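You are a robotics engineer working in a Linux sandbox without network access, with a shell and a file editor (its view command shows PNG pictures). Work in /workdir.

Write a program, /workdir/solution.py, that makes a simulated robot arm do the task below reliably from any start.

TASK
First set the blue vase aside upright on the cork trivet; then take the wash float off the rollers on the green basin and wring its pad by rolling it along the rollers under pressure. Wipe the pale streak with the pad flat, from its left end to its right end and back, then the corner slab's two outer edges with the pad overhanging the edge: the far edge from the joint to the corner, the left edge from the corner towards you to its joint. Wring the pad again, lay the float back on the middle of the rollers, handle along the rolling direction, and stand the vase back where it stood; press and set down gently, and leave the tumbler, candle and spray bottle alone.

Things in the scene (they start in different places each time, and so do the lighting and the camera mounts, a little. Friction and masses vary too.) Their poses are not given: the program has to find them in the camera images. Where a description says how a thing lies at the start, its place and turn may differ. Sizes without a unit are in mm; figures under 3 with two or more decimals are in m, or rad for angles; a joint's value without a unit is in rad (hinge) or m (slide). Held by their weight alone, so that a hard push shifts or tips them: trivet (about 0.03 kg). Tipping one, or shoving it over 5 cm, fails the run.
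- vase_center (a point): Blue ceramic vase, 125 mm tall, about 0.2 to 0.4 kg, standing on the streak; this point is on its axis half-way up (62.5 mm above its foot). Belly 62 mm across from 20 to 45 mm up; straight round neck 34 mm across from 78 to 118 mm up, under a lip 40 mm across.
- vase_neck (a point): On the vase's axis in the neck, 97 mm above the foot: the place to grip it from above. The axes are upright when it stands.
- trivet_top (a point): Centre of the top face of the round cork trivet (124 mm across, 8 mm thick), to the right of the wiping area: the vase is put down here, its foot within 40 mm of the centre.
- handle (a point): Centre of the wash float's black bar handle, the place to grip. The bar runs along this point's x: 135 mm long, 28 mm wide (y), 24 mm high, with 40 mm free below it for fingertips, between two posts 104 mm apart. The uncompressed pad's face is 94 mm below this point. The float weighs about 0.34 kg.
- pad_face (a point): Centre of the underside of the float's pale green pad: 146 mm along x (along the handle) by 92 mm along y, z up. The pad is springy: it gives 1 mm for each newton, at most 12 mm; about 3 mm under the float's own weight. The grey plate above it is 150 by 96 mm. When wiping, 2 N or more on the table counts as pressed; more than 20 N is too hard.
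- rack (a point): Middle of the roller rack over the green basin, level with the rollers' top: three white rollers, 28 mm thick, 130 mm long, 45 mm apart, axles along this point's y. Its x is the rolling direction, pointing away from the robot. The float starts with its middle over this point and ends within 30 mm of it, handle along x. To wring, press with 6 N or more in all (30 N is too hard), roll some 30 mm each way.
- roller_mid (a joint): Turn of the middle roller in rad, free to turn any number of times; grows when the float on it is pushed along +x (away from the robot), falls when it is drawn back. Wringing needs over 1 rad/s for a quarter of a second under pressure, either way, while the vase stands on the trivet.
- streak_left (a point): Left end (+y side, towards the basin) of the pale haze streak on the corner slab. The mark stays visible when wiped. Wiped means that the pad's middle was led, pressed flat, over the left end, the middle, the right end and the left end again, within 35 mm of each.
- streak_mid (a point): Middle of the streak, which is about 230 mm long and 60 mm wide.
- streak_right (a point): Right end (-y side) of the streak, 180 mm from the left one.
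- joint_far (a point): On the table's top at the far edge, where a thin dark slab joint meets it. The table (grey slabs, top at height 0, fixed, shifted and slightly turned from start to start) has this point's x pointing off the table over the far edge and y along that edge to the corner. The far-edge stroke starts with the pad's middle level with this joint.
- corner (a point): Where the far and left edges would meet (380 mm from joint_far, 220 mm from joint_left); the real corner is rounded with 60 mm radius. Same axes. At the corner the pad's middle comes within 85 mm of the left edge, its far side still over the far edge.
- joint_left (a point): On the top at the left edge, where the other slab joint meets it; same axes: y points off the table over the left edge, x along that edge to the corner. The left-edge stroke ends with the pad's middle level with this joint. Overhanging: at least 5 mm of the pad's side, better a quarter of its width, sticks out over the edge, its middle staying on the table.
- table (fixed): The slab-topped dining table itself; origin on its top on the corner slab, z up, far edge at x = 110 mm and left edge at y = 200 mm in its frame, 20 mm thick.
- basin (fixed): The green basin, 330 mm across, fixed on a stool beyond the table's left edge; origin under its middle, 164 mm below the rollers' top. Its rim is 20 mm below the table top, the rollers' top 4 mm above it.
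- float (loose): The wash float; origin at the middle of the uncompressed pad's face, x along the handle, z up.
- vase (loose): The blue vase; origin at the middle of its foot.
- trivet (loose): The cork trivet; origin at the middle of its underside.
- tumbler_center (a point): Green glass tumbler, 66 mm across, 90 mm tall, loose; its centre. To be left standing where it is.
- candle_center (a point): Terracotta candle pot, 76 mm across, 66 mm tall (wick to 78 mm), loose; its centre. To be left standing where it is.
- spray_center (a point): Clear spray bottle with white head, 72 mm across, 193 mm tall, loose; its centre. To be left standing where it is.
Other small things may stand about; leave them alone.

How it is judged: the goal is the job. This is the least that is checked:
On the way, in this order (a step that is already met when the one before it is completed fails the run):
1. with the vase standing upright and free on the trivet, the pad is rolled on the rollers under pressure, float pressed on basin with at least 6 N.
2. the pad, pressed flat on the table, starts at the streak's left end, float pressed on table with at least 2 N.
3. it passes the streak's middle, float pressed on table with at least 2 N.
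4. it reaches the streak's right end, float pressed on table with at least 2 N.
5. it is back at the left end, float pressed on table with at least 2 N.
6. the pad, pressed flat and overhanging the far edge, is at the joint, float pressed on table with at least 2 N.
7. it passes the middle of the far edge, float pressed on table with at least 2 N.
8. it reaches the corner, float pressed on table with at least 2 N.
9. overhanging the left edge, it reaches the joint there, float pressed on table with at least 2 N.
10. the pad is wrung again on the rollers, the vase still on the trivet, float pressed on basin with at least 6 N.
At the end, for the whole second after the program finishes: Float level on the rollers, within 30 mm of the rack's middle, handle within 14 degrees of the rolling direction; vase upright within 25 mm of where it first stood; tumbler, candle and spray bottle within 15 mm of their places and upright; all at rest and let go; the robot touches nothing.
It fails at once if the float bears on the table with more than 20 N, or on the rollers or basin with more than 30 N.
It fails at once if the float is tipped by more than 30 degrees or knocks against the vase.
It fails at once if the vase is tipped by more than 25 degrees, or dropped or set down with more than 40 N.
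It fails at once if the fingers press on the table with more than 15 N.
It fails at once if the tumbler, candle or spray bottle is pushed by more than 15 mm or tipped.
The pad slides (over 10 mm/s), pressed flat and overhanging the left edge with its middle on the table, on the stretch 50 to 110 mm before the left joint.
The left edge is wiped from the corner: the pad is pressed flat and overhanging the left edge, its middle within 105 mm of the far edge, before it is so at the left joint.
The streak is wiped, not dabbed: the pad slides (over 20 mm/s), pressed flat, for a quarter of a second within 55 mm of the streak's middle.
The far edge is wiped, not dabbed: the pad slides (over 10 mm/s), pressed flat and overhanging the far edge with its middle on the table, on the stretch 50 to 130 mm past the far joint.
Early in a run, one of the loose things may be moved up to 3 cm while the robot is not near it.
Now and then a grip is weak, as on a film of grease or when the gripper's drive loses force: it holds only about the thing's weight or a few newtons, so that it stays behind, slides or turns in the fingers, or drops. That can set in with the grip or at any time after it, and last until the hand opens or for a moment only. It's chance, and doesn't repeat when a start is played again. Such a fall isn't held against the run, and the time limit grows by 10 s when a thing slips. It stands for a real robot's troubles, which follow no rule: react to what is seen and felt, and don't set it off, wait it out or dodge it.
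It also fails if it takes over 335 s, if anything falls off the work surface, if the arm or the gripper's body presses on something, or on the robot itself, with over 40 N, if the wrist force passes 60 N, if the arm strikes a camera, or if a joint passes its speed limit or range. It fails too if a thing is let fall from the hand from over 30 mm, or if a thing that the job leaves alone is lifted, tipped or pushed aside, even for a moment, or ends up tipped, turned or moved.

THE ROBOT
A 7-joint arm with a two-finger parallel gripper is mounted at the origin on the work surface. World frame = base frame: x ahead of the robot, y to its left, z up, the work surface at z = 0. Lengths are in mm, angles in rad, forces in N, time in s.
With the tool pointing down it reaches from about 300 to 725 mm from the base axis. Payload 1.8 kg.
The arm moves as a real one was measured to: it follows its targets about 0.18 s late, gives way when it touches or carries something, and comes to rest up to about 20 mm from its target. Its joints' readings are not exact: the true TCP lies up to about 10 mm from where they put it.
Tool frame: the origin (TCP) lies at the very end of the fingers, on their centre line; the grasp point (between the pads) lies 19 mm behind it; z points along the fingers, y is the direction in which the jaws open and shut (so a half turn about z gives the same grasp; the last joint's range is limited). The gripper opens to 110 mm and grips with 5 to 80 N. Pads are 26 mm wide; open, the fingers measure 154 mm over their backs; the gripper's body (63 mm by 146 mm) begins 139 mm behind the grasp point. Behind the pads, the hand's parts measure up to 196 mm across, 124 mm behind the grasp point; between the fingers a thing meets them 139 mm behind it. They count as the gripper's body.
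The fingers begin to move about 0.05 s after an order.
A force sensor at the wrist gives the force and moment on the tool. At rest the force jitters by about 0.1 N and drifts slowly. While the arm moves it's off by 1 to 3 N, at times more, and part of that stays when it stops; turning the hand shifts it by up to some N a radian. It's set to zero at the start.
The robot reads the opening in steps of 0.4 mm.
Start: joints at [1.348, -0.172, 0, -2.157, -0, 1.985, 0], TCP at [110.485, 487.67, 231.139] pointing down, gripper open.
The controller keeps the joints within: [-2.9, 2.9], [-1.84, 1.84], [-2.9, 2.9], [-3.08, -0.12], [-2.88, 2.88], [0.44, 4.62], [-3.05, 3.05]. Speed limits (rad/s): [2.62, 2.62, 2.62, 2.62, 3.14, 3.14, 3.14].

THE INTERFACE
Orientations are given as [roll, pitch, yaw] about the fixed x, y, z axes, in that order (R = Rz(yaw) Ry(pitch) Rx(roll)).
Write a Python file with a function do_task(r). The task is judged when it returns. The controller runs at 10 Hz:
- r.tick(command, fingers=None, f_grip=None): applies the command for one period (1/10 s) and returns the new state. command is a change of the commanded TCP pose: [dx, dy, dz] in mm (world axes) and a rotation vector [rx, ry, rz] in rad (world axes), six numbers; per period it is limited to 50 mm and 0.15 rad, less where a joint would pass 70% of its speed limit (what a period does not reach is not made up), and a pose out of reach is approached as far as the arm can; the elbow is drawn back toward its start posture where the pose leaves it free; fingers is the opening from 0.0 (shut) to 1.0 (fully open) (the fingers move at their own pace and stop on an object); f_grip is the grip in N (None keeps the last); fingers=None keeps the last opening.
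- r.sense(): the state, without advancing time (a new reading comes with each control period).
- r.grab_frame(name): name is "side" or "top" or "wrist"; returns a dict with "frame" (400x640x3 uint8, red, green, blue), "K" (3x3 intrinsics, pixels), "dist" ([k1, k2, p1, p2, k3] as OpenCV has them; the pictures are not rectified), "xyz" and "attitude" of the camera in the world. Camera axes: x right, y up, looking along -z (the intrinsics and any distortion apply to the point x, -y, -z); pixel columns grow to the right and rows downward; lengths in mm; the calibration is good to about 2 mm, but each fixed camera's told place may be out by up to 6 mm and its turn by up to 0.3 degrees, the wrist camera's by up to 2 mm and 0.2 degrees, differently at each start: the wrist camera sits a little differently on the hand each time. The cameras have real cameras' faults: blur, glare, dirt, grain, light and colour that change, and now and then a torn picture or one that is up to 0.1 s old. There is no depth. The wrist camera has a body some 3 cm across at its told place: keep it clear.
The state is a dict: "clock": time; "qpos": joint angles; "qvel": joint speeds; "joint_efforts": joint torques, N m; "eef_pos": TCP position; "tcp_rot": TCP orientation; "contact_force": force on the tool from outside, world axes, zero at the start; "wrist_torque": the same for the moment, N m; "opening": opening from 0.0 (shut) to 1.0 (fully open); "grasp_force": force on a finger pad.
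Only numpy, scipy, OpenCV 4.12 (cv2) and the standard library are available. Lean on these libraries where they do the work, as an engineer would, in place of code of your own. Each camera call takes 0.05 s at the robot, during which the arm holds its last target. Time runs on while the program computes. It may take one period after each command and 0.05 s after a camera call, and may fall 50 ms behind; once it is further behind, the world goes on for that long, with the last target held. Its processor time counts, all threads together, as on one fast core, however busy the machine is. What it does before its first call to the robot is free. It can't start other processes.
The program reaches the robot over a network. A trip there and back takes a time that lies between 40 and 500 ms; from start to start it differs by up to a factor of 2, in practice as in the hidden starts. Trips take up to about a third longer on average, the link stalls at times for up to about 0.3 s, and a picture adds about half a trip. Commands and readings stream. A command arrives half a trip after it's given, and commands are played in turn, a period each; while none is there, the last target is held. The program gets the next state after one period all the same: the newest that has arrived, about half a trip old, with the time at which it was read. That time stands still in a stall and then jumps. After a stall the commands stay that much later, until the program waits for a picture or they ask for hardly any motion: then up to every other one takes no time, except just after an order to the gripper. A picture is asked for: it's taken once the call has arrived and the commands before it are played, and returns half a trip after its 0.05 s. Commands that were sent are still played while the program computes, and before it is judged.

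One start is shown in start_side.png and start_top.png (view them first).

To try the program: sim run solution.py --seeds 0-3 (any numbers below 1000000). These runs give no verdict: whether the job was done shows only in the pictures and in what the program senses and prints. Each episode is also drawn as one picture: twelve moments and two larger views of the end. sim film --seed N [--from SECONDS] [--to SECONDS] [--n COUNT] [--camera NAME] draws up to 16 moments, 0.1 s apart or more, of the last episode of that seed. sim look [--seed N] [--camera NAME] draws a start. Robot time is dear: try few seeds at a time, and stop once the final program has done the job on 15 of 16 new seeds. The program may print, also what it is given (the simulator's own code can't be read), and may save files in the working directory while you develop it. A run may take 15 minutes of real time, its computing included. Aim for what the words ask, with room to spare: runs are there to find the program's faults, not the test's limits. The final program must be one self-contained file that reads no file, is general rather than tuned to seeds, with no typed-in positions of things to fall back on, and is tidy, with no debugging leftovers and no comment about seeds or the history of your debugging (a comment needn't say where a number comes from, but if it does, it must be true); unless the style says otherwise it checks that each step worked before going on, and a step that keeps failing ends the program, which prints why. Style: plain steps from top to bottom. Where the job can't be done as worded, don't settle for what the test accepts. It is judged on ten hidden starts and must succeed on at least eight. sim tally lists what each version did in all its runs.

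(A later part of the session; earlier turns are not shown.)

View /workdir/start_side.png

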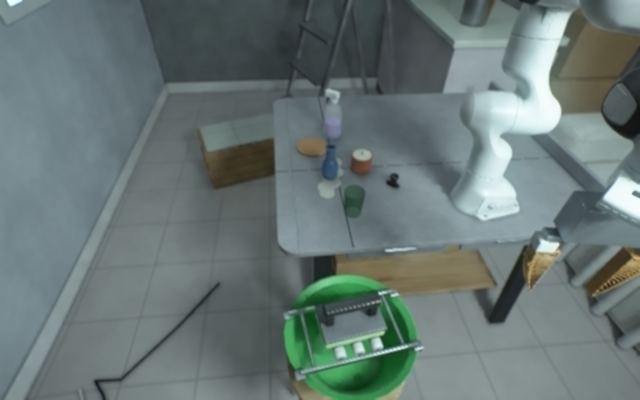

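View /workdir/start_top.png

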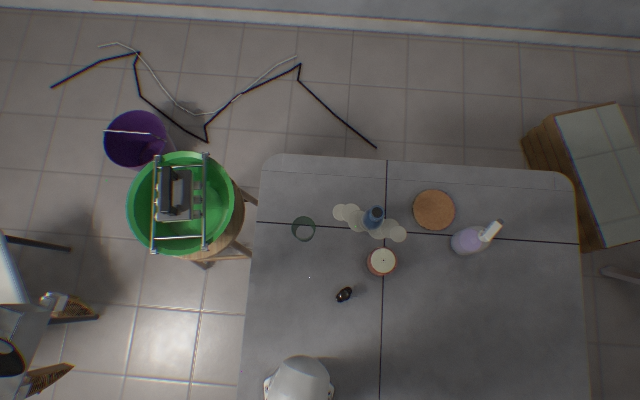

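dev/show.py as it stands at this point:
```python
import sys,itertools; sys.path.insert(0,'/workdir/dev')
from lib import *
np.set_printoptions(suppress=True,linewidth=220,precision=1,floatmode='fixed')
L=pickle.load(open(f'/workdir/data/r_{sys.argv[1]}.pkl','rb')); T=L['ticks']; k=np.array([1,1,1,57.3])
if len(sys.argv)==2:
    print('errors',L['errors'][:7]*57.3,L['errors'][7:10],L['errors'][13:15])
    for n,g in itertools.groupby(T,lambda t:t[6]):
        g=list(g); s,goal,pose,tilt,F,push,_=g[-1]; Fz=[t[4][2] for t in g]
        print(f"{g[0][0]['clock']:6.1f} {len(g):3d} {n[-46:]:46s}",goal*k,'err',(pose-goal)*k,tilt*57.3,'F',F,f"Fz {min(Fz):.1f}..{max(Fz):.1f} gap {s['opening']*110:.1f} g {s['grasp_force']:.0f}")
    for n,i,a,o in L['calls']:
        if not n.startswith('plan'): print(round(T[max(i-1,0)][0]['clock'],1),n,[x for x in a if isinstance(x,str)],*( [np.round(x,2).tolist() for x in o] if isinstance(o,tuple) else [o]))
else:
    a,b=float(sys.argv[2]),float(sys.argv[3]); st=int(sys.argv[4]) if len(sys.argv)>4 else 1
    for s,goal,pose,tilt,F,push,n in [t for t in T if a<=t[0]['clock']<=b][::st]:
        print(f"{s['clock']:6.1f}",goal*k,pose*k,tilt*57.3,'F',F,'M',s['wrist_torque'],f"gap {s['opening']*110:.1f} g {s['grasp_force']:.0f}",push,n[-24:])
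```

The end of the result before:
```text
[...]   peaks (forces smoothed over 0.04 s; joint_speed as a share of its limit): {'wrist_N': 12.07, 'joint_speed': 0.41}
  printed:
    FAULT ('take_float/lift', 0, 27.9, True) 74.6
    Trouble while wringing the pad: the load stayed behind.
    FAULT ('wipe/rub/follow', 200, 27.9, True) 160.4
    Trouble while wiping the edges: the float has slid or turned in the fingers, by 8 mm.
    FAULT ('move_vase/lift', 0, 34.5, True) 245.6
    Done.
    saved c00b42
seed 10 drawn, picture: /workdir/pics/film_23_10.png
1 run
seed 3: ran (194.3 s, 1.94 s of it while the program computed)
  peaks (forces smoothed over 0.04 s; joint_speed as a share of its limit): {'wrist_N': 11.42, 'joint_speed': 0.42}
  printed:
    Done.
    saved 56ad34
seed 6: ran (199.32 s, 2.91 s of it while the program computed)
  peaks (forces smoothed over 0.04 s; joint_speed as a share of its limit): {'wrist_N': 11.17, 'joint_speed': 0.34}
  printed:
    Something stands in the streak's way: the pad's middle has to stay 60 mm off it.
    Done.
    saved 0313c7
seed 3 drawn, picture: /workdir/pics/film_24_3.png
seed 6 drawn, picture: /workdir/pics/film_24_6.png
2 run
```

```bash
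cd /workdir; python3 dev/judge.py 0feb15 c00b42 56ad34 0313c7; python3 dev/show.py 0feb15 34 44 3 | cut -c1-170; echo; python3 dev/show.py 0feb15 117 126 3 | cut -c1-170; echo; python3 dev/show.py 0feb15 181 191 3 | cut -c1-170
```

View /workdir/pics/j.png

```text
===== 0feb15 t 252
 moved {'vase': '?', 'trivet': 0.3, 'tumbler': '?', 'candle': 0.1, 'spray': 0.4}
 min scores {'joint_cross': 0.66, 'rack': 0.7, 'basin': 0.7, 'roundvase': 0.81, 'roundtrivet': 0.58, 'roundtumbler': 0.77, 'roundcandle': 0.84, 'roundspray': 0.92, 'streak': 0.88} handle 0.24
 in hand [[1.0, 1.0, 1.0, -4.0, -4.0, -4.0, -4.0, -2.0, -4.0, 16.0, 16.0, -2.0, -2.0, -2.0], [2.0, 3.0, 3.0, -0.0, 0.0, 0.0, 1.0, -1.0, -2.0, -11.0, 3.0, -1.0, -1.0, -1.0]]
 streak [[-70.5, -99.2, -0.6, 0.88], [-69.5, -97.1, -0.2, 0.89]] clutter []
 wring t=94 F 9.1..13.5 slid -2.6..-1.6 tilt 1.3 gap 298 roll -35..33 v -56..45
 wipe t=116 F 3.2..9.3 slid -2.5..23.0 tilt 1.3 gap 25 L 2 M 7 R 44 L 118 | left: inset 208 overhang -126 from joint 43
 wipe t=141 F 7.0..9.4 slid -2.6..-0.8 tilt 1.3 gap 19 L 3 M 10 R 1 L 5 | left: inset 206 overhang -125 from joint 46
 wipe t=163 F 6.5..10.3 slid -3.0..-1.2 tilt 1.0 gap 36 start 0 far inset 15..29 left inset 23..25 end 4
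 wring_an t=209 F 9.4..12.9 slid -1.8..-0.4 tilt 1.4 gap 298 roll -34..33 v -54..43
 carry float: gap 25 z 13..32 Fz max 5.5 | vase: gap 28 z 17..25 home err 2.6 on trivet 158.7 float [ 0.3 -3.3  0.1]
===== c00b42 t 263
 moved {'vase': '?', 'trivet': 0.2, 'tumbler': 0.4, 'candle': 0.6, 'spray': 1.3}
 min scores {'joint_cross': 0.67, 'rack': 0.73, 'basin': 0.73, 'roundvase': 0.74, 'roundtrivet': 0.59, 'roundtumbler': 0.86, 'roundcandle': 0.87, 'roundspray': 0.84, 'streak': 0.87} handle 0.56
 in hand [[-3.0, -5.0, -5.0, -6.0, -6.0, -5.0, -4.0, -5.0, -5.0, -5.0, -5.0], [-5.0, -6.0, -7.0, -7.0, -6.0, -4.0, -6.0, -8.0, -8.0, -7.0, -8.0]]
 streak [[-11.9, -63.2, 1.4, 0.88], [-13.2, -63.4, 1.5, 0.87]] clutter [[-293.0, -97.0, 18.0]]
 wring t=104 F 9.7..14.3 slid 1.8..3.3 tilt 1.6 gap 235 roll -36..34 v -59..46
 wipe t=127 F 6.6..10.2 slid 1.8..3.5 tilt 1.1 gap 45 L 1 M 2 R 0 L 4 | left: inset 173 overhang -99 from joint 97
 wipe t=149 F 3.2..11.1 slid 1.3..20.8 tilt 2.1 gap 46 start 2 far inset 15..30 left inset 24..25 end 98
 wipe t=189 F 6.4..11.2 slid 2.2..4.2 tilt 1.4 gap 22 start -1 far inset 12..30 left inset 16..25 end 2
 wring_an t=215 F 9.6..14.2 slid 2.7..4.8 tilt 1.4 gap 237 roll -36..33 v -58..50
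 carry float: gap 21 z 16..27 Fz max 0.9 | vase: gap 62 z 23..25 home err 2.5 on trivet 6.9 float [-1.1  0.5  0.2]
===== 56ad34 t 191
 moved {'vase': '?', 'trivet': 0.1, 'tumbler': 0.3, 'candle': 0.1, 'spray': 0.3}
 min scores {'joint_cross': 0.73, 'rack': 0.78, 'basin': 0.78, 'roundvase': 0.78, 'roundtrivet': 0.56, 'roundtumbler': 0.81, 'roundcandle': 0.85, 'roundspray': 0.9, 'streak': 0.87} handle 0.4
 in hand [[-1.0, -1.0, -2.0, -2.0, -1.0, -1.0, -2.0, -1.0], [1.0, 1.0, 0.0, 3.0, 3.0, 1.0, 0.0, 1.0]]
 streak [[-60.9, 55.9, 9.2, 0.87], [-59.3, 58.1, 9.0, 0.88]] clutter [[-270.0, -86.0, 19.0]]
 wring t=76 F 9.1..13.8 slid -2.5..-0.8 tilt 1.2 gap 272 roll -34..33 v -56..38
 wipe t=97 F 6.9..10.0 slid -3.1..-1.4 tilt 1.1 gap 23 L 19 M 5 R 3 L 20 | left: inset 72 overhang 2 from joint 39
 wipe t=119 F 6.5..11.2 slid -2.6..-0.5 tilt 1.5 gap 22 start 3 far inset 14..30 left inset 21..27 end 3
 wring_an t=143 F 9.7..13.5 slid -2.0..-0.7 tilt 1.3 gap 270 roll -34..33 v -58..45
 carry float: gap 22 z 14..26 Fz max 0.7 | vase: gap 40 z 23..27 home err 1.0 on trivet 20.2 float [ 2.8 -5.4  0.1]
===== 0313c7 t 196
 moved {'vase': '?', 'trivet': 0.1, 'tumbler': '?', 'candle': 0.3, 'spray': 0.6}
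 min scores {'joint_cross': 0.69, 'rack': 0.71, 'basin': 0.71, 'roundvase': 0.71, 'roundtrivet': 0.58, 'roundtumbler': 0.68, 'roundcandle': 0.86, 'roundspray': 0.93, 'streak': 0.73} handle 0.55
 in hand [[-1.0, -1.0, -1.0, -1.0, -1.0, 0.0, -1.0, -1.0], [-1.0, -1.0, -2.0, -1.0, -0.0, -1.0, -1.0, -1.0]]
 streak [[-93.2, -20.4, 11.1, 0.76], [-95.6, -20.5, 11.9, 0.73]] clutter [[-279.0, -97.0, 17.0]]
 wring t=68 F 9.4..13.7 slid -1.9..-0.7 tilt 1.3 gap 302 roll -35..32 v -55..47
 wipe t=90 F 6.7..9.9 slid -1.9..-0.6 tilt 0.9 gap -3 L 54 M 20 R 24 L 55 | left: inset 108 overhang -23 from joint 53
 wipe t=124 F 6.8..10.7 slid -2.2..-0.5 tilt 1.2 gap 19 start 4 far inset 12..29 left inset 21..25 end 4
 wring_an t=152 F 9.5..13.1 slid -1.8..-0.5 tilt 1.3 gap 300 roll -35..32 v -54..48
 carry float: gap 1 z 11..26 Fz max 0.4 | vase: gap 25 z 23..26 home err 2.9 on trivet 6.1 float [ 1.5 -1.6 -0.1]
  34.0 [ -72.6 -123.4  103.0    0.0] [-66.6 -92.0 103.5   0.1] [ 0.0 -0.0] F [ 0.0  0.3 -0.1] M [ 0.1 -0.0  0.0] gap 33.6 g 28 None e_aside/move_vase/follow
  34.3 [ -76.3 -142.2  103.0    0.0] [ -70.8 -110.7  103.6    0.0] [ 0.1 -0.0] F [0.4 0.3 0.2] M [ 0.0  0.0 -0.0] gap 33.6 g 28 None e_aside/move_vase/follow
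  34.6 [ -79.9 -161.1  103.0    0.0] [ -74.7 -128.7  104.4   -0.1] [ 0.2 -0.2] F [0.0 0.3 0.1] M [0.0 0.0 0.0] gap 33.6 g 28 None e_aside/move_vase/follow
  34.9 [ -83.6 -180.0  103.0    0.0] [ -78.7 -146.5  105.8   -0.1] [ 0.2 -0.3] F [ 0.0  0.3 -0.2] M [ 0.0  0.0 -0.0] gap 33.6 g 28 None e_aside/move_vase/follow
  35.2 [ -87.2 -198.8  103.0    0.0] [ -82.2 -161.5  107.1   -0.1] [ 0.2 -0.4] F [-0.2  0.3 -0.1] M [ 0.0  0.0 -0.0] gap 33.6 g 28 None e_aside/move_vase/follow
  35.5 [ -90.8 -217.7  103.0    0.0] [ -85.5 -179.6  106.5   -0.0] [ 0.2 -0.4] F [-0.1  0.4  0.0] M [ 0.0  0.0 -0.0] gap 33.6 g 28 None e_aside/move_vase/follow
  35.8 [ -94.5 -236.6  103.0    0.0] [ -88.2 -199.5  104.4   -0.0] [ 0.2 -0.3] F [0.1 0.2 0.0] M [0.0 0.0 0.0] gap 33.6 g 28 None e_aside/move_vase/follow
  36.1 [ -95.5 -241.8  103.0    0.0] [ -88.5 -219.8  107.8   -0.0] [ 0.0 -0.5] F [0.1 0.5 2.3] M [ 0.2 -0.0 -0.0] gap 43.1 g 0 None move_vase/abandon/follow
  36.4 [ -93.7 -232.3  103.0    0.0] [ -90.6 -235.4  109.4   -0.0] [-0.1 -0.6] F [0.1 0.6 3.4] M [ 0.1  0.0 -0.0] gap 43.1 g 0 None move_vase/abandon/follow
  36.7 [ -90.7 -217.0  103.0    0.0] [ -90.9 -235.0  107.4    0.1] [-0.0 -0.3] F [0.0 0.1 3.5] M [ 0.2 -0.0  0.0] gap 43.1 g 0 None move_vase/abandon/follow
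  37.0 [ -88.9 -207.5  103.0    0.0] [ -87.2 -224.5  105.9    1.4] [ 0.1 -0.1] F [0.3 0.4 3.2] M [ 0.1 -0.0 -0.0] gap 43.1 g 0 None move_vase/abandon/follow
  37.3 [ -88.7 -206.4  102.3    0.0] [ -85.5 -210.8  102.4    1.6] [0.2 0.4] F [0.2 0.6 2.9] M [0.2 0.1 0.0] gap 43.1 g 0 5 /move_vase/abandon/press
  37.6 [ -88.7 -206.4  100.9    0.0] [ -85.5 -206.7  101.0    1.1] [0.3 0.6] F [0.1 0.5 3.1] M [ 0.0 -0.0  0.0] gap 43.1 g 0 5 /move_vase/abandon/press
  37.9 [ -88.7 -206.4   99.5    0.0] [ -87.1 -205.9   99.7    0.4] [0.4 0.7] F [ 0.3 -0.1  3.3] M [ 0.0 -0.0 -0.0] gap 43.1 g 0 5 /move_vase/abandon/press
  38.2 [ -88.7 -206.4   98.2    0.0] [ -88.6 -204.9   98.3    0.1] [0.4 0.9] F [ 0.2 -0.1  3.3] M [-0.0 -0.0  0.0] gap 43.1 g 0 5 /move_vase/abandon/press
  38.5 [ -88.7 -206.4   96.9    0.0] [ -90.2 -204.6   97.1   -0.0] [0.5 1.1] F [ 0.3 -0.2  3.2] M [-0.1 -0.1  0.0] gap 43.1 g 0 5 /move_vase/abandon/press
  38.8 [ -88.7 -206.4   95.5    0.0] [ -91.7 -204.5   96.1   -0.1] [0.6 1.2] F [ 0.3 -0.1  3.0] M [-0.1 -0.1 -0.0] gap 43.1 g 0 5 /move_vase/abandon/press
  39.1 [ -88.7 -206.4   94.0    0.0] [ -92.3 -204.7   95.0   -0.1] [0.5 1.2] F [ 0.3 -0.1  3.1] M [-0.0 -0.1  0.0] gap 43.1 g 0 5 /move_vase/abandon/press
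  39.4 [ -88.7 -206.4   92.7    0.0] [ -91.6 -204.9   93.6   -0.1] [0.4 0.9] F [0.1 0.0 3.1] M [ 0.0 -0.0 -0.0] gap 43.1 g 0 5 /move_vase/abandon/press
  39.7 [ -88.7 -206.4   91.2    0.0] [ -90.3 -205.4   92.3   -0.1] [0.2 0.5] F [0.1 0.0 3.0] M [ 0.0 -0.0 -0.0] gap 43.1 g 0 5 /move_vase/abandon/press
  40.0 [ -88.7 -206.4   89.8    0.0] [ -89.4 -205.8   91.1   -0.1] [0.1 0.2] F [-0.0  0.2  3.1] M [ 0.0 -0.0 -0.0] gap 43.1 g 0 5 /move_vase/abandon/press
  40.3 [ -88.7 -206.4   88.3    0.0] [ -89.1 -206.1   89.7   -0.1] [-0.1 -0.0] F [0.0 0.0 3.0] M [ 0.0  0.0 -0.0] gap 43.1 g 0 5 /move_vase/abandon/press
  40.6 [ -88.7 -206.4   86.9    0.0] [ -89.2 -206.2   88.6   -0.1] [-0.1 -0.1] F [ 0.2 -0.0  3.0] M [ 0.0 -0.0 -0.0] gap 43.1 g 0 5 /move_vase/abandon/press
  40.9 [ -88.7 -206.4   85.4    0.0] [ -89.5 -206.1   87.6   -0.1] [-0.1 -0.2] F [0.1 0.1 3.0] M [ 0.0  0.0 -0.0] gap 43.1 g 0 5 /move_vase/abandon/press
  41.2 [ -88.7 -206.4   84.0    0.0] [ -89.9 -206.0   86.9   -0.1] [-0.2 -0.2] F [0.2 0.2 3.1] M [ 0.0  0.0 -0.0] gap 43.1 g 0 5 /move_vase/abandon/press
  41.5 [ -88.7 -206.4   82.6    0.0] [ -90.1 -205.8   86.4   -0.1] [-0.2 -0.2] F [0.2 0.0 3.1] M [0.1 0.0 0.0] gap 43.1 g 0 5 /move_vase/abandon/press
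  41.8 [ -88.7 -206.4   81.1    0.0] [ -90.3 -205.7   86.1   -0.1] [-0.2 -0.2] F [0.2 0.0 3.0] M [ 0.0  0.0 -0.0] gap 43.1 g 0 5 /move_vase/abandon/press
  42.1 [ -88.7 -206.4   79.7    0.0] [ -90.4 -205.7   85.8   -0.1] [-0.2 -0.2] F [0.0 0.1 3.1] M [ 0.0  0.0 -0.0] gap 43.1 g 0 5 /move_vase/abandon/press
  42.4 [ -88.7 -206.4   78.3    0.0] [ -90.4 -205.8   84.2   -0.1] [-0.1 -0.2] F [-0.0  0.0  3.2] M [ 0.0  0.0 -0.0] gap 43.1 g 0 5 /move_vase/abandon/press
  42.7 [ -88.7 -206.4   76.9    0.0] [ -90.4 -205.8   82.3   -0.1] [-0.1 -0.1] F [0.1 0.1 3.1] M [ 0.0  0.0 -0.0] gap 43.1 g 0 5 /move_vase/abandon/press
  43.0 [ -88.7 -206.4   75.5    0.0] [ -90.4 -205.8   80.8   -0.1] [-0.1 -0.0] F [-0.0  0.0  3.2] M [ 0.0 -0.0  0.0] gap 43.1 g 0 5 /move_vase/abandon/press
  43.3 [ -88.7 -206.4   74.2    0.0] [ -90.3 -205.9   79.3   -0.1] [-0.1 -0.0] F [0.1 0.1 3.2] M [ 0.0 -0.0  0.0] gap 43.1 g 0 5 /move_vase/abandon/press
  43.6 [ -88.7 -206.4   72.8    0.0] [ -90.1 -206.0   77.8   -0.1] [-0.1  0.0] F [0.2 0.1 3.1] M [0.0 0.0 0.0] gap 43.1 g 0 5 /move_vase/abandon/press
  43.8 [ -88.7 -206.4   71.4    0.0] [ -90.0 -206.0   77.0   -0.1] [-0.1  0.0] F [0.2 0.2 3.2] M [ 0.0  0.0 -0.0] gap 43.1 g 0 5 /move_vase/abandon/press

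 117.0 [-63.7 -43.8  50.8 -93.7] [ -65.8   -9.7   67.8 -100.9] [ 0.5 -0.3] F [-1.7  2.1  9.2] M [ 0.7  0.6 -0.1] gap 25.6 g 60 8.5 wipe/rub/follow
 117.3 [-65.0 -56.6  50.7 -89.7] [-61.6 -20.1  68.4 -98.2] [ 0.6 -0.5] F [-0.4  2.9  8.4] M [ 0.6  0.5 -0.2] gap 25.6 g 60 8.5 wipe/rub/follow
 117.6 [-66.3 -70.9  50.7 -87.8] [-58.1 -33.0  68.6 -94.1] [ 0.8 -0.7] F [0.1 3.0 8.5] M [ 0.7  0.3 -0.1] gap 25.6 g 60 8.5 wipe/rub/follow
 117.9 [-66.6 -85.5  50.7 -87.0] [-57.8 -45.1  69.0 -91.0] [ 0.8 -0.8] F [0.2 3.1 8.4] M [ 0.7  0.0 -0.1] gap 25.6 g 60 8.5 wipe/rub/follow
 118.2 [ -66.2 -100.2   50.3  -87.2] [-59.2 -58.6  69.2 -89.8] [ 0.8 -0.8] F [0.8 3.2 7.9] M [ 0.6 -0.1 -0.0] gap 25.6 g 60 8.5 wipe/rub/follow
 118.5 [ -65.7 -114.8   49.8  -88.3] [-60.8 -74.0  69.3 -89.8] [ 0.7 -0.9] F [1.1 2.9 7.8] M [ 0.6 -0.2 -0.1] gap 25.6 g 60 8.5 wipe/rub/follow
 118.8 [ -65.4 -129.2   49.3  -89.9] [-61.4 -86.2  69.0 -89.9] [ 0.7 -0.9] F [1.0 2.9 7.9] M [ 0.7 -0.1 -0.0] gap 25.6 g 60 8.5 wipe/rub/follow
 119.1 [ -65.6 -143.5   48.8  -91.8] [ -63.5 -101.5   66.2  -90.1] [ 0.7 -0.6] F [1.3 1.8 6.7] M [ 0.2 -0.5 -0.0] gap 25.6 g 60 8.5 wipe/rub/follow
 119.4 [ -65.9 -152.9   45.1  -93.0] [ -66.5 -116.8   60.9  -90.7] [ 0.7 -0.1] F [1.4 0.3 3.4] M [ 0.1 -0.4 -0.0] gap 25.6 g 60 8.5 wipe/rub/abandon/follow
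 119.7 [ -65.9 -146.5   41.1  -93.0] [ -67.0 -130.8   60.0  -91.4] [ 0.4 -0.0] F [1.0 0.2 3.2] M [ 0.1 -0.4 -0.0] gap 25.6 g 60 8.5 wipe/rub/abandon/follow
 120.0 [ -65.8 -130.9   37.3  -93.0] [ -67.9 -142.5   57.0  -91.8] [0.3 0.3] F [1.0 0.1 3.5] M [ 0.1 -0.4  0.0] gap 25.6 g 60 8.5 wipe/rub/abandon/follow
 120.3 [ -65.7 -115.3   33.8  -93.0] [ -68.1 -141.1   54.3  -91.3] [0.1 0.6] F [ 0.8 -0.4  3.8] M [-0.2 -0.3 -0.0] gap 25.6 g 60 8.5 wipe/rub/abandon/follow
 120.6 [ -65.7 -108.9   30.0  -93.0] [ -67.3 -130.0   50.2  -90.1] [0.2 1.1] F [-0.1 -0.7  3.4] M [-0.2  0.1  0.0] gap 25.6 g 60 8.5 wipe/rub/abandon/follow
 120.9 [ -65.7 -108.7   44.7  -93.0] [ -67.1 -115.5   46.5  -90.7] [0.1 1.4] F [-0.4 -0.5  3.4] M [-0.1  0.1  0.0] gap 28.0 g 0 None ndon/release/set_fingers
 121.2 [ -65.7 -108.7   44.7  -93.0] [ -66.9 -107.7   43.3  -91.6] [0.1 1.3] F [-0.4 -0.1  3.5] M [-0.0  0.1  0.0] gap 28.0 g 0 None ndon/release/set_fingers
 121.5 [ -65.7 -108.7   44.7  -93.0] [ -64.1 -105.1   46.5  -92.7] [-0.0  0.8] F [-0.3  0.1  3.3] M [ 0.0 -0.1  0.0] gap 63.1 g 0 None ndon/release/set_fingers
 121.8 [ -65.7 -108.7   44.7  -93.0] [ -62.1 -104.8   49.6  -93.1] [-0.1  0.4] F [-0.0 -0.0  3.4] M [-0.0 -0.1 -0.0] gap 64.1 g 0 None ndon/release/set_fingers
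 122.1 [ -65.7 -108.7   51.8  -93.0] [ -61.8 -104.9   50.1  -93.1] [-0.1  0.3] F [0.1 0.1 3.3] M [ 0.0 -0.1 -0.0] gap 64.1 g 0 None release/to_height/follow
 122.3 [ -65.7 -108.7   81.7  -93.0] [ -62.3 -105.2   48.7  -93.2] [-0.1  0.2] F [0.2 0.1 3.4] M [ 0.0 -0.1 -0.0] gap 64.1 g 0 None release/to_height/follow
 122.7 [ -65.7 -108.7  118.8  -93.0] [ -62.2 -107.3   50.8  -93.4] [-0.2 -0.2] F [0.2 0.1 3.4] M [ 0.0 -0.1  0.0] gap 64.1 g 0 None release/to_height/follow
 123.0 [ -65.7 -108.7  155.9  -93.0] [ -58.9 -109.3   73.7  -93.6] [-0.5 -1.4] F [-0.0 -0.1  3.0] M [ 0.0 -0.0  0.0] gap 64.1 g 0 None release/to_height/follow
 123.3 [ -65.7 -108.7  192.9  -93.0] [ -62.0 -108.9  112.5  -93.7] [-0.4 -1.7] F [-0.1 -0.2  3.4] M [ 0.0 -0.0 -0.0] gap 64.1 g 0 None release/to_height/follow
 123.6 [ -65.7 -108.7  222.9  -93.0] [ -64.5 -108.3  151.1  -93.7] [-0.3 -1.7] F [0.1 0.1 3.8] M [ 0.0 -0.0 -0.0] gap 64.1 g 0 None release/to_height/follow
 123.9 [ -65.7 -108.7  230.0  -93.0] [ -66.3 -107.9  185.7  -93.7] [-0.2 -1.3] F [ 0.2 -0.2  3.1] M [ 0.0 -0.0  0.0] gap 64.1 g 0 None release/to_height/follow
 124.2 [ -65.7 -104.2  230.0  -92.7] [ -65.9 -108.2  219.8  -93.4] [-0.1 -1.0] F [ 0.1 -0.1  3.2] M [ 0.0 -0.1  0.0] gap 64.1 g 0 None t/see_float/hover/follow
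 124.5 [-65.5 -75.7 230.0 -91.1] [ -65.5 -108.6  229.3  -93.1] [-0.1 -0.7] F [0.2 0.0 3.7] M [ 0.0 -0.1  0.0] gap 95.7 g 0 None t/see_float/hover/follow
 124.8 [-65.4 -63.7 230.0 -90.3] [ -66.8 -105.4  229.3  -92.6] [-0.1 -0.4] F [ 0.1 -0.4  3.2] M [-0.0 -0.0  0.0] gap 110.0 g 0 None t/see_float/hover/follow
 125.1 [-65.4 -63.7 230.0 -90.3] [-65.5 -84.7 228.5 -90.0] [-0.5  0.2] F [-0.2 -0.7  3.2] M [ 0.1 -0.1 -0.0] gap 110.0 g 0 None t/see_float/hover/settle
 125.4 [-65.4 -63.7 230.0 -90.3] [-64.7 -71.4 228.1 -88.5] [-0.7  0.5] F [0.2 0.3 3.1] M [ 0.1 -0.1  0.0] gap 110.0 g 0 None t/see_float/hover/settle

 181.7 [-109.9  178.4   95.0   -0.0] [-111.8  177.5   90.5    0.1] [ 0.1 -0.1] F [-0.2 -0.1 -0.0] M [0.0 0.0 0.0] gap 25.6 g 60 None g/rub/carry_float/follow
 182.0 [-106.2  190.4   95.0   -0.4] [-111.8  177.5   90.5    0.1] [ 0.1 -0.1] F [-0.1 -0.1 -0.1] M [ 0.1 -0.0 -0.0] gap 25.6 g 60 None g/rub/carry_float/follow
 182.3 [-97.4 219.5  95.0  -1.4] [-111.4  179.7   92.2   -0.1] [ 0.1 -0.1] F [-0.2 -0.3  0.5] M [-0.1  0.1  0.0] gap 25.6 g 60 None g/rub/carry_float/follow
 182.8 [-91.2 240.3  95.0  -2.1] [-101.7  206.1  106.1   -1.2] [ 0.5 -0.9] F [-0.3 -1.0  3.5] M [-0.1  0.1  0.0] gap 25.6 g 60 None tick/watch_weight/settle
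 183.0 [-91.2 240.3  95.0  -2.1] [-94.9 231.5 106.4  -1.9] [ 0.7 -1.0] F [-0.6 -0.4  3.8] M [ 0.1  0.0 -0.0] gap 25.6 g 60 None tick/watch_weight/settle
 183.3 [-91.2 240.3  95.0  -2.1] [-92.2 241.7  98.7  -1.9] [ 0.5 -0.3] F [-0.6  0.4  3.9] M [0.3 0.0 0.0] gap 25.6 g 60 None tick/watch_weight/settle
 183.6 [-91.2 240.3  95.0  -2.1] [-91.9 243.1  97.2  -1.9] [ 0.5 -0.2] F [-1.1  1.0  5.2] M [ 0.4  0.3 -0.0] gap 25.6 g 60 None tick/watch_weight/settle
 184.8 [-91.2 239.1  95.0  -2.1] [-91.9 243.5  96.9  -2.1] [0.4 0.1] F [-1.2  0.9  5.5] M [ 0.4  0.3 -0.0] gap 25.6 g 60 None wring/rub/abandon/follow
 185.0 [-91.3 228.7  95.0  -2.1] [-91.9 243.4  96.9  -2.1] [0.4 0.1] F [-1.1  1.0  5.5] M [ 0.4  0.3 -0.0] gap 25.6 g 60 None wring/rub/abandon/follow
 185.4 [-91.5 211.8  95.0  -2.1] [-91.2 240.0  96.7  -2.5] [0.3 0.2] F [-1.5  1.2  5.9] M [ 0.4  0.5 -0.0] gap 25.6 g 60 None wring/rub/abandon/follow
 185.7 [-91.6 194.8  95.0  -2.1] [-88.1 229.8  96.2  -3.7] [0.2 0.5] F [-2.4  1.3  7.3] M [ 0.4  0.8 -0.0] gap 25.6 g 60 None wring/rub/abandon/follow
 186.0 [-91.8 178.8  95.0  -2.1] [-87.2 216.2  96.0  -3.7] [0.1 0.8] F [-2.9  0.9  9.2] M [ 0.1  0.8 -0.0] gap 25.6 g 60 None wring/rub/abandon/follow
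 186.2 [-91.9 172.2  95.0  -2.1] [-87.8 198.3  96.3  -3.1] [-0.2  0.9] F [-1.6  0.9  8.7] M [ 0.8 -0.0 -0.0] gap 25.6 g 60 None wring/rub/abandon/follow
 186.5 [-91.9 172.0  90.1  -2.1] [-92.6 184.9  91.7  -2.6] [-0.5  1.5] F [0.2 1.4 5.2] M [ 0.6 -0.2 -0.0] gap 28.0 g 1 None ndon/release/set_fingers
 186.9 [-91.9 172.0  90.1  -2.1] [-95.0 180.5  90.4  -2.3] [-0.5  1.3] F [0.3 1.4 4.5] M [ 0.1 -0.1  0.0] gap 39.6 g 0 None ndon/release/set_fingers
 187.2 [-91.9 172.0  90.1  -2.1] [-99.4 172.9  82.4  -2.2] [-0.7  1.4] F [-0.4  0.5  3.5] M [ 0.1 -0.1 -0.0] gap 64.1 g 0 None ndon/release/set_fingers
 187.4 [-91.9 172.0  90.5  -2.1] [-97.7 170.6  83.3  -2.2] [-0.6  1.0] F [-0.2  0.2  3.5] M [ 0.0 -0.0  0.0] gap 64.1 g 0 None release/to_height/follow
 187.8 [-91.9 172.0 105.3  -2.1] [-94.9 170.9  87.5  -2.1] [-0.4  0.4] F [-0.2  0.0  3.7] M [ 0.0 -0.0 -0.0] gap 64.1 g 0 None release/to_height/follow
 188.0 [-91.9 172.0 141.0  -2.1] [-93.0 171.5  91.2  -2.1] [-0.2  0.0] F [-0.1  0.1  3.4] M [ 0.0 -0.0  0.0] gap 64.1 g 0 None release/to_height/follow
 188.4 [-91.9 172.0 179.1  -2.1] [-87.4 173.5 109.6  -2.0] [ 0.4 -1.5] F [-0.0  0.0  3.1] M [0.0 0.0 0.0] gap 64.1 g 0 None release/to_height/follow
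 188.7 [-91.9 172.0 214.8  -2.1] [-87.5 173.3 148.4  -2.0] [ 0.6 -1.7] F [-0.5 -0.3  3.2] M [0.0 0.1 0.0] gap 64.1 g 0 None release/to_height/follow
 189.0 [-91.9 172.0 229.5  -2.1] [-89.9 172.2 190.1  -1.9] [ 0.5 -1.5] F [-0.6 -0.1  3.6] M [ 0.0  0.0 -0.0] gap 64.1 g 0 None release/to_height/follow
 189.3 [-92.7 172.0 230.0  -2.1] [-90.7 171.7 219.9  -1.9] [ 0.4 -1.2] F [-0.4 -0.2  3.8] M [0.0 0.0 0.0] gap 64.1 g 0 None t/see_float/hover/follow
 189.6 [-114.4  172.8  230.0   -2.1] [-91.2 171.4 227.0  -1.9] [ 0.3 -1.0] F [-0.4 -0.1  3.8] M [ 0.0  0.0 -0.0] gap 101.6 g 0 None t/see_float/hover/follow
 189.8 [-136.0  173.6  230.0   -2.1] [-94.3 170.7 226.4  -1.9] [ 0.1 -0.5] F [-0.2 -0.1  3.4] M [ 0.0 -0.0  0.0] gap 110.0 g 0 None t/see_float/hover/follow
 190.2 [-136.9  173.6  230.0   -2.1] [-111.9  172.1  228.4   -0.8] [-0.6  0.4] F [0.3 0.0 3.6] M [ 0.1 -0.0 -0.0] gap 110.0 g 0 None t/see_float/hover/settle
 190.5 [-136.9  173.6  230.0   -2.1] [-127.4  169.9  232.2   -0.3] [-0.7  0.2] F [-0.5  0.0  3.8] M [ 0.0  0.0 -0.0] gap 110.0 g 0 None t/see_float/hover/settle
```

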